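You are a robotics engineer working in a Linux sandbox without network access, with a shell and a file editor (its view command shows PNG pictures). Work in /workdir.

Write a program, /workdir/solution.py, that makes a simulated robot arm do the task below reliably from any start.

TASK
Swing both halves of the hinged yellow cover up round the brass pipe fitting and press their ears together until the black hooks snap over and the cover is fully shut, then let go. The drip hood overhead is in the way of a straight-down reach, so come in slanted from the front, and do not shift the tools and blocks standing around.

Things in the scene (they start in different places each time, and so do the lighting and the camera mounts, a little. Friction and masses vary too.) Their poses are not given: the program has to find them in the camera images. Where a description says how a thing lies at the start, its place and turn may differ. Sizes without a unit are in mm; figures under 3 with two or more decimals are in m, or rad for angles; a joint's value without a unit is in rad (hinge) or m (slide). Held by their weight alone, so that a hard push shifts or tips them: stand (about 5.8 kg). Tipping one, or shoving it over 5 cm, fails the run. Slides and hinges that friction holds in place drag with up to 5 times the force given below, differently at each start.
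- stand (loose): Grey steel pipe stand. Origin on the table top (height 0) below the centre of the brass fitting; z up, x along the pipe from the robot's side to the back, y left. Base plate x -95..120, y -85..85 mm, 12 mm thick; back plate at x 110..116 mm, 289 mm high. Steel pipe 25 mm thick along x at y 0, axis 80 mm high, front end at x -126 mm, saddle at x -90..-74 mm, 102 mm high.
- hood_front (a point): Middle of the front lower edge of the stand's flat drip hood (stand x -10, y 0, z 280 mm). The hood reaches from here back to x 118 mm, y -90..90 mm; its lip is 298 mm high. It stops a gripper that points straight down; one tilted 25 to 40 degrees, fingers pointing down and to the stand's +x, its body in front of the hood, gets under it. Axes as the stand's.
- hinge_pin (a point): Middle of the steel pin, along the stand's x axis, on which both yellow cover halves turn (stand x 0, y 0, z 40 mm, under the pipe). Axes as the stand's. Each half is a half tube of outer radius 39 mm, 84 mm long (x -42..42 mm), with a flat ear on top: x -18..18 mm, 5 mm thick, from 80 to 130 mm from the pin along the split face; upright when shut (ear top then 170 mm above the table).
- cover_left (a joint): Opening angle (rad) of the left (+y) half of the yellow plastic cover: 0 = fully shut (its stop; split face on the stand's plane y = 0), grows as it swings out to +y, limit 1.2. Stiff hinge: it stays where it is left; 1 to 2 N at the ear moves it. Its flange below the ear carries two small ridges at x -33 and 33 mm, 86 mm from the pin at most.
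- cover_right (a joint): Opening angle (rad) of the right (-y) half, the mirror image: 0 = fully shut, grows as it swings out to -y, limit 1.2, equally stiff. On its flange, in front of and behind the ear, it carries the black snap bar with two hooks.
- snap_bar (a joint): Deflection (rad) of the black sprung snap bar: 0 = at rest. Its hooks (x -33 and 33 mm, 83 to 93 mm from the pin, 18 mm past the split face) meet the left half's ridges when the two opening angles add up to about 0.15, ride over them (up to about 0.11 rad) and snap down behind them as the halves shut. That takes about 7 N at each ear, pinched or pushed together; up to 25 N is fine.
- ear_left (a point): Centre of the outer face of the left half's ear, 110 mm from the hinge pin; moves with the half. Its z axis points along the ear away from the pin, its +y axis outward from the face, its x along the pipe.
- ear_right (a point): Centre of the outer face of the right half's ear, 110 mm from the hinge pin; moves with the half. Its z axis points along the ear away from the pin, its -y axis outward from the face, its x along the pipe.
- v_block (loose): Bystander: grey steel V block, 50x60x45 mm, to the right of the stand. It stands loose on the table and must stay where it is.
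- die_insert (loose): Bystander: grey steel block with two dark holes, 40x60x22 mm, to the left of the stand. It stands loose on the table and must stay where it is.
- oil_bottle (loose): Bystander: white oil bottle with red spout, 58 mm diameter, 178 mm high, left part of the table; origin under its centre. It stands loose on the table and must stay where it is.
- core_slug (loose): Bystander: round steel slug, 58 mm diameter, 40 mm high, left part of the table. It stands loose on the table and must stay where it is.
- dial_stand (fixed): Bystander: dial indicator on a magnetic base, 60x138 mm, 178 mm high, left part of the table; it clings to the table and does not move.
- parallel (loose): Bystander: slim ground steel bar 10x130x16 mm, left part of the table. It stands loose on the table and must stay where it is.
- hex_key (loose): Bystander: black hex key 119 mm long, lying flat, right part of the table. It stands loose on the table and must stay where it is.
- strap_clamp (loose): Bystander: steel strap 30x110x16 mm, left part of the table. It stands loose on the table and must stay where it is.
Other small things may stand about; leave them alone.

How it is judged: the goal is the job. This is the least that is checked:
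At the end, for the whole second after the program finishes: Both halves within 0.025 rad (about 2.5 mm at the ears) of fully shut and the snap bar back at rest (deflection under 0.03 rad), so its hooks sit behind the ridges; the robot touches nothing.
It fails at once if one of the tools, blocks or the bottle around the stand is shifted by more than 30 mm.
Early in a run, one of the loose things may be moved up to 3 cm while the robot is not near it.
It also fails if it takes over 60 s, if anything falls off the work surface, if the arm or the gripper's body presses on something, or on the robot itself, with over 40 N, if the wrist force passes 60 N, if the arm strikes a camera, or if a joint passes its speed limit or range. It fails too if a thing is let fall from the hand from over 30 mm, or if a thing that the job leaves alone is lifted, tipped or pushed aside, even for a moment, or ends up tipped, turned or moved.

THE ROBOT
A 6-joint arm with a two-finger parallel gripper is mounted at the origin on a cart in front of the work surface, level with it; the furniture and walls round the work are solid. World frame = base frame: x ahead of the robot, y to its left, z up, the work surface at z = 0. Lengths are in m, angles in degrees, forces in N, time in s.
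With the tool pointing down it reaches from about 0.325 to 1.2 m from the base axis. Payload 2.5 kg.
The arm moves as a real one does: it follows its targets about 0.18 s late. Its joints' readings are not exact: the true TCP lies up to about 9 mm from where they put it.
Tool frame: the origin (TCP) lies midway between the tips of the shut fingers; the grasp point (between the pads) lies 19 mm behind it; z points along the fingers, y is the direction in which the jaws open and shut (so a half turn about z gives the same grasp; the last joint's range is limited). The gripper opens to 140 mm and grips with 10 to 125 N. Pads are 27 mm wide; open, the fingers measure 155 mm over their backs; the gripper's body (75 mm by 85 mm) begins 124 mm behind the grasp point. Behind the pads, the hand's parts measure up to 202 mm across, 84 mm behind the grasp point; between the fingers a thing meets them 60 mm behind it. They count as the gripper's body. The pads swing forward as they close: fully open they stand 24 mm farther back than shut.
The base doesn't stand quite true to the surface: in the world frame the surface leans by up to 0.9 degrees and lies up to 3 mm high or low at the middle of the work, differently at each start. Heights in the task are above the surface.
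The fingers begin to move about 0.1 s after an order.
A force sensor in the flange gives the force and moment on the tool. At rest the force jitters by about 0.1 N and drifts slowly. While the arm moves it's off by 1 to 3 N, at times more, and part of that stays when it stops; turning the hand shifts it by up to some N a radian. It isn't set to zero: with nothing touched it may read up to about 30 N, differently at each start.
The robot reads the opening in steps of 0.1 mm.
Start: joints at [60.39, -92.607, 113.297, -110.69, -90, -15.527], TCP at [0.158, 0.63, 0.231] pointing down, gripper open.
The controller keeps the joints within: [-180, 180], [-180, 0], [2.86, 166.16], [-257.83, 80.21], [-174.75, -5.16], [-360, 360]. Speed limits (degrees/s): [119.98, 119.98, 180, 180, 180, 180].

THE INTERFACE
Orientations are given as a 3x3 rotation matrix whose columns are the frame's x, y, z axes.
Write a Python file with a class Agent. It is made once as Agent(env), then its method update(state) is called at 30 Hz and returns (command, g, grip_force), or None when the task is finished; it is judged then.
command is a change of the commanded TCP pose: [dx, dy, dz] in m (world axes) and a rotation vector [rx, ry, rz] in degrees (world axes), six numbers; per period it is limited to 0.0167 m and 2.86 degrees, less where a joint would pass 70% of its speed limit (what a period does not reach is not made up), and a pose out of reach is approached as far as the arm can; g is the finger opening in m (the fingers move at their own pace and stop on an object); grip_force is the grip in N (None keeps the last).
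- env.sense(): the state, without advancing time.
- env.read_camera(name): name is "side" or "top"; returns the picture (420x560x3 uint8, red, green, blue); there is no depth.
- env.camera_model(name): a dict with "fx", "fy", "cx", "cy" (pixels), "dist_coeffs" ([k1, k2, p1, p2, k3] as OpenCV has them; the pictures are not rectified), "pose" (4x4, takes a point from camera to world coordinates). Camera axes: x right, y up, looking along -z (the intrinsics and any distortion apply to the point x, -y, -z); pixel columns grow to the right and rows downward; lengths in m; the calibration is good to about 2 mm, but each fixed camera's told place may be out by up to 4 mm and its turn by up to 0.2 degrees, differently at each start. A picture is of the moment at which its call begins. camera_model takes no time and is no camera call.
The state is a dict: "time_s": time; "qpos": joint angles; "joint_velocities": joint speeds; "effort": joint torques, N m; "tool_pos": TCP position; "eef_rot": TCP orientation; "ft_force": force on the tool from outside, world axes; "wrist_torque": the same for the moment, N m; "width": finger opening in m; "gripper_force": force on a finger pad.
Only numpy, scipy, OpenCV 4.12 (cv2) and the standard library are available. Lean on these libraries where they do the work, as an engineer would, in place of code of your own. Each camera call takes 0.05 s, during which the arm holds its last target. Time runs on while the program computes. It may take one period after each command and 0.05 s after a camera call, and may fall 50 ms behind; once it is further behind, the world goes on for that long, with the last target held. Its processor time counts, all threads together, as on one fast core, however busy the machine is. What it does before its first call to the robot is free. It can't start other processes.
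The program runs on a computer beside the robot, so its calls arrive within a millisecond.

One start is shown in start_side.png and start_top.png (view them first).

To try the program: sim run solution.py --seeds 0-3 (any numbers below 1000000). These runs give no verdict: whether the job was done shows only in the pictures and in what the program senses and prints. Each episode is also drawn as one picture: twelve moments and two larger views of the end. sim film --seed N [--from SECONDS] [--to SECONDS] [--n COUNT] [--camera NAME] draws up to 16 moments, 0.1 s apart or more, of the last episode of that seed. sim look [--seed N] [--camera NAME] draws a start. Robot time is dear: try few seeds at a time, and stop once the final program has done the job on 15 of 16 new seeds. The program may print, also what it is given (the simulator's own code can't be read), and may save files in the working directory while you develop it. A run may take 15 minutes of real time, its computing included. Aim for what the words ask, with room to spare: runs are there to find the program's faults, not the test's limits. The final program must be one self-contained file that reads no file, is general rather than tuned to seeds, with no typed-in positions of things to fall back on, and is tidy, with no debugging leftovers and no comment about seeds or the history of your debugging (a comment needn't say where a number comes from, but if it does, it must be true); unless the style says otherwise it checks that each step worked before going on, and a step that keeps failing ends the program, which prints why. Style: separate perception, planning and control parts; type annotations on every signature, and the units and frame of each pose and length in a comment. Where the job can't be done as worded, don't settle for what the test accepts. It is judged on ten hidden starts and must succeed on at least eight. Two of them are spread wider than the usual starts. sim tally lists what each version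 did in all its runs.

View /workdir/start_side.png

View /workdir/start_top.png

```bash
cd /workdir; ls -la; sim --help; sim run --help; sim look --help; sim film --help; nproc; python -c "import cv2,scipy,numpy;print(cv2.__version__,scipy.__version__,numpy.__version__)"; pip list 2>/dev/null
```

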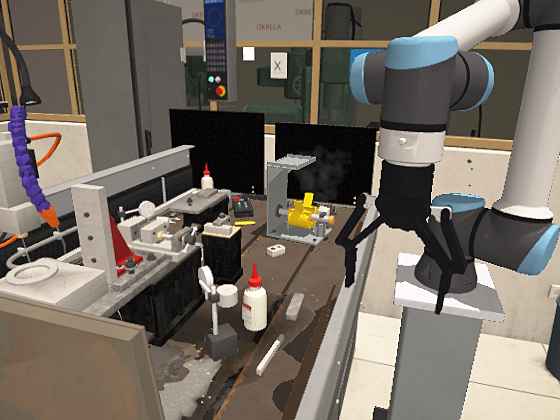

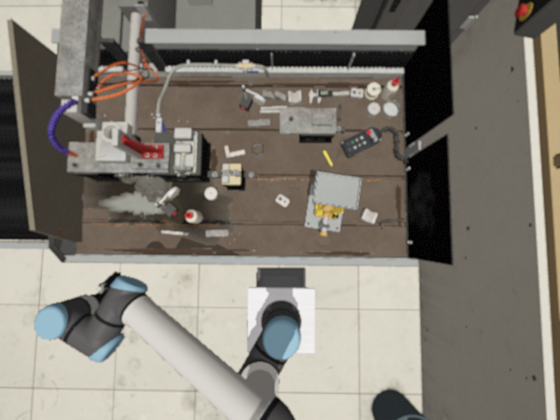

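```text
total 696
drwxr-xr-x  3 agent agent   4096 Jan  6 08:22 .
drwxr-xr-x 23 root  root    4096 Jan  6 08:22 ..
drwxr-xr-x  2 agent agent   4096 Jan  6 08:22 pics
-rw-r--r--  1 agent agent 385142 Jan  1  1970 start_side.png
-rw-r--r--  1 agent agent 310962 Jan  1  1970 start_top.png
usage: sim [-h] {run,look,film,tally} ...

positional arguments:
  {run,look,film,tally}

options:
  -h, --help            show this help message and exit
usage: sim run [-h] [--seeds SEEDS] [--film] program

positional arguments:
  program

options:
  -h, --help     show this help message and exit
  --seeds SEEDS
  --film
usage: sim look [-h] [--seed SEED] [--camera CAMERA]

options:
  -h, --help       show this help message and exit
  --seed SEED
  --camera CAMERA
usage: sim film [-h] [--seed SEED] [--from START] [--to STOP] [--n N]
                [--camera CAMERA]

options:
  -h, --help       show this help message and exit
  --seed SEED
  --from START
  --to STOP
  --n N
  --camera CAMERA
4
4.12.0 1.16.1 2.3.5
```

```bash
cd /workdir; mkdir -p data; cat > probe.py <<'E'
import numpy as np, pickle, os, time
class Agent:
    def __init__(s, env):
        s.env=env
    def update(s, st):
        d={'state':st}
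        for n in ('side','top'):
            d[n]=[s.env.read_camera(n) for _ in range(3)]; d[n+'_m']=s.env.camera_model(n)
        k=len(os.listdir('/workdir/data'))
        pickle.dump(d,open('/workdir/data/p%02d.pkl'%k,'wb'))
        print(k,d['side_m'],d['top_m'],st)
        return None
E
sim run probe.py --seeds 0-1; ls data pics; sim tally
```

```text
seed 0: ran (1.6 s)
  peaks (forces smoothed over 0.04 s; joint_speed as a share of its limit): {'wrist_N': 0.05, 'joint_speed': 0.0}
  printed:
    1 {'fx': 395.18277923733484, 'fy': 395.18277923733484, 'cx': 287.4171817535545, 'cy': 207.3541838136241, 'dist_coeffs': array([-0.04734037,  0.        ,  0.        ,  0.        ,  0.        ]), 'pose': array([[-0.96277293,  0.06843218, -0.26150588,  0.15116223],
           [-0.26979054, -0.30329782,  0.91390563,  1.22546423],
           [-0.01677361,  0.95043541,  0.31046929,  0.59444611],
           [ 0.        ,  0.        ,  0.        ,  1.        ]])} {'fx': 305.95123503019965, 'fy': 305.95123503019965, 'cx': 278.47737605998407, 'cy': 209.72640546340827, 'dist_coeffs': array([-0.00610971,  0.        ,  0.        ,  0.        ,  0.        ]), 'pose': array([[ 0.00408965,  0.99540882, -0.09562712,  0.39263093],
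           [-0.99997116,  0.00345885, -0.00676128,  0.02468662],
           [-0.00639947,  0.09565202,  0.99539426,  1.48734705],
           [ 0.        ,  0.        ,  0.        ,  1.        ]])} {'time_s': 0.0, 'qpos': array([  60.38966524,  -92.60720266,  113.29683823, -110.68969074,
            -90.00014189,  -15.52737576]), 'joint_velocities': array([ 5.10712152e-02, -3.78795890e-02, -1.46481047e-01, -1.03827111e-02,
           -1.43199582e-01,  9.03463128e-05]), 'effort': array([ 8.97758630e-02, -4.04293636e+01, -4.47221226e+01, -4.32188782e+00,
           -1.07342592e-02,  1.94052301e-02]), 'tool_pos': array([0.15817368, 0.63047368, 0.23121206]), 'eef_rot': array([[ 2.43326540e-01,  9.69944429e-01,  2.62885450e-06],
           [ 9.69944429e-01, -2.43326540e-01, -3.86470482e-07],
           [ 2.64815181e-07,  2.64388131e-06, -1.00000000e+00]]), 'ft_force': array([  9.95512768,  18.78734321, -31.44670094]), 'wrist_torque': array([ 0.47580147, -0.60084595, -0.20725057]), 'gripper_force': 0.0, 'width': 0.13995}
seed 1: ran (1.6 s)
  peaks (forces smoothed over 0.04 s; joint_speed as a share of its limit): {'wrist_N': 0.03, 'joint_speed': 0.0}
  printed:
    0 {'fx': 395.18277923733484, 'fy': 395.18277923733484, 'cx': 287.4171817535545, 'cy': 207.3541838136241, 'dist_coeffs': array([-0.04734037,  0.        ,  0.        ,  0.        ,  0.        ]), 'pose': array([[-0.96716262,  0.08669611, -0.23891473,  0.17606851],
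           [-0.25412503, -0.31464684,  0.91455882,  1.23608278],
           [ 0.00411493,  0.94524132,  0.32634631,  0.60758953],
           [ 0.        ,  0.        ,  0.        ,  1.        ]])} {'fx': 305.95123503019965, 'fy': 305.95123503019965, 'cx': 278.47737605998407, 'cy': 209.72640546340827, 'dist_coeffs': array([-0.00610971,  0.        ,  0.        ,  0.        ,  0.        ]), 'pose': array([[-0.01925715,  0.9980856 , -0.05877334,  0.41290474],
           [-0.99978554, -0.01877537,  0.00873869,  0.02687608],
           [ 0.00761847,  0.05892902,  0.9982331 ,  1.4828143 ],
           [ 0.        ,  0.        ,  0.        ,  1.        ]])} {'time_s': 0.0, 'qpos': array([  60.38976356,  -92.60710726,  113.29668881, -110.68978687,
            -90.00011701,  -15.52711522]), 'joint_velocities': array([-0.00466889,  0.00685171, -0.08050499, -0.00629042,  0.08629833,
            0.10936502]), 'effort': array([-6.14631758e-01, -3.93661401e+01, -4.49386198e+01, -4.34739487e+00,
            2.83144316e-02,  4.50706306e-02]), 'tool_pos': array([0.15817352, 0.63047591, 0.23121293]), 'eef_rot': array([[ 2.43329286e-01,  9.69943740e-01,  3.54614162e-06],
           [ 9.69943740e-01, -2.43329286e-01,  2.10661316e-06],
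           [ 2.90617636e-06,  2.92695719e-06, -1.00000000e+00]]), 'ft_force': array([  2.70204147, -18.15750968,  -8.11562107]), 'wrist_torque': array([-0.19615453,  0.06273552, -0.18982831]), 'gripper_force': 0.0, 'width': 0.13995}
2 run
data:
p00.pkl
p01.pkl

pics:
version 1, probe.py: 2 runs, on seeds 0-1; peak wrist force 0 N, highest fall 0 mm, largest shift of a thing to be left alone 0 mm
The program as it stands hasn't run.
```

```bash
cd /workdir; sim run probe.py --seeds 2-11 | grep -c ran; cat > crop.py <<'E'
import pickle,glob,cv2,numpy as np
rows=[]
for f in sorted(glob.glob('data/p*.pkl')):
    d=pickle.load(open(f,'rb'))
    r=[]
    for n in('side','top'):
        im=np.mean(d[n],0).astype(np.uint8)
        h=cv2.cvtColor(im,cv2.COLOR_RGB2HSV)
        m=((h[...,0]>20)&(h[...,0]<32)&(h[...,1]>150)&(h[...,2]>130)).astype(np.uint8)
        m=cv2.dilate(m,np.ones((7,7)))
        k,l,s,c=cv2.connectedComponentsWithStats(m)
        i=1+np.argmax(s[1:,4]); x,y=c[i].astype(int)
        w=55 if n=='side' else 45
        y-=12
        r.append(cv2.resize(im[y-w:y+w,x-w:x+w],(480,480),interpolation=cv2.INTER_CUBIC))
        print(f,n,x,y,np.std(np.array(d[n],float),0).mean())
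    rows.append(np.hstack(r))
for j in range(2):
    cv2.imwrite('c%d.png'%j,np.vstack([np.hstack(rows[i:i+2]) for i in range(6*j,6*j+6,2)])[...,::-1])
E
python crop.py
```

View /workdir/c0.png

View /workdir/c1.png

```text
10
data/p00.pkl side 275 214 0.9603527762936046
data/p00.pkl top 282 189 0.6679494485084471
data/p01.pkl side 287 208 0.94674368642981
data/p01.pkl top 321 193 0.6451106101957145
data/p02.pkl side 301 200 1.0046675063160195
data/p02.pkl top 330 198 0.6535662256969815
data/p03.pkl side 299 208 0.8938378728423572
data/p03.pkl top 315 194 0.6644728955675158
data/p04.pkl side 286 205 1.0712631756554811
data/p04.pkl top 305 189 0.6777223388802792
data/p05.pkl side 307 210 0.9337389026495332
data/p05.pkl top 313 209 0.6768704144033011
data/p06.pkl side 288 202 0.980415848495255
Traceback (most recent call last):
  File "/workdir/crop.py", line 15, in <module>
    r.append(cv2.resize(im[y-w:y+w,x-w:x+w],(480,480),interpolation=cv2.INTER_CUBIC))
             ~~~~~~~~~~^^^^^^^^^^^^^^^^^^^^^^^^^^^^^^^^^^^^^^^^^^^^^^^^^^^^^^^^^^^^^
cv2.error: OpenCV(4.12.0) /io/opencv/modules/imgproc/src/resize.cpp:4208: error: (-215:Assertion failed) !ssize.empty() in function 'resize'
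```

```text
The path /workdir/c0.png does not exist. Please provide a valid path.
```

```text
The path /workdir/c1.png does not exist. Please provide a valid path.
```

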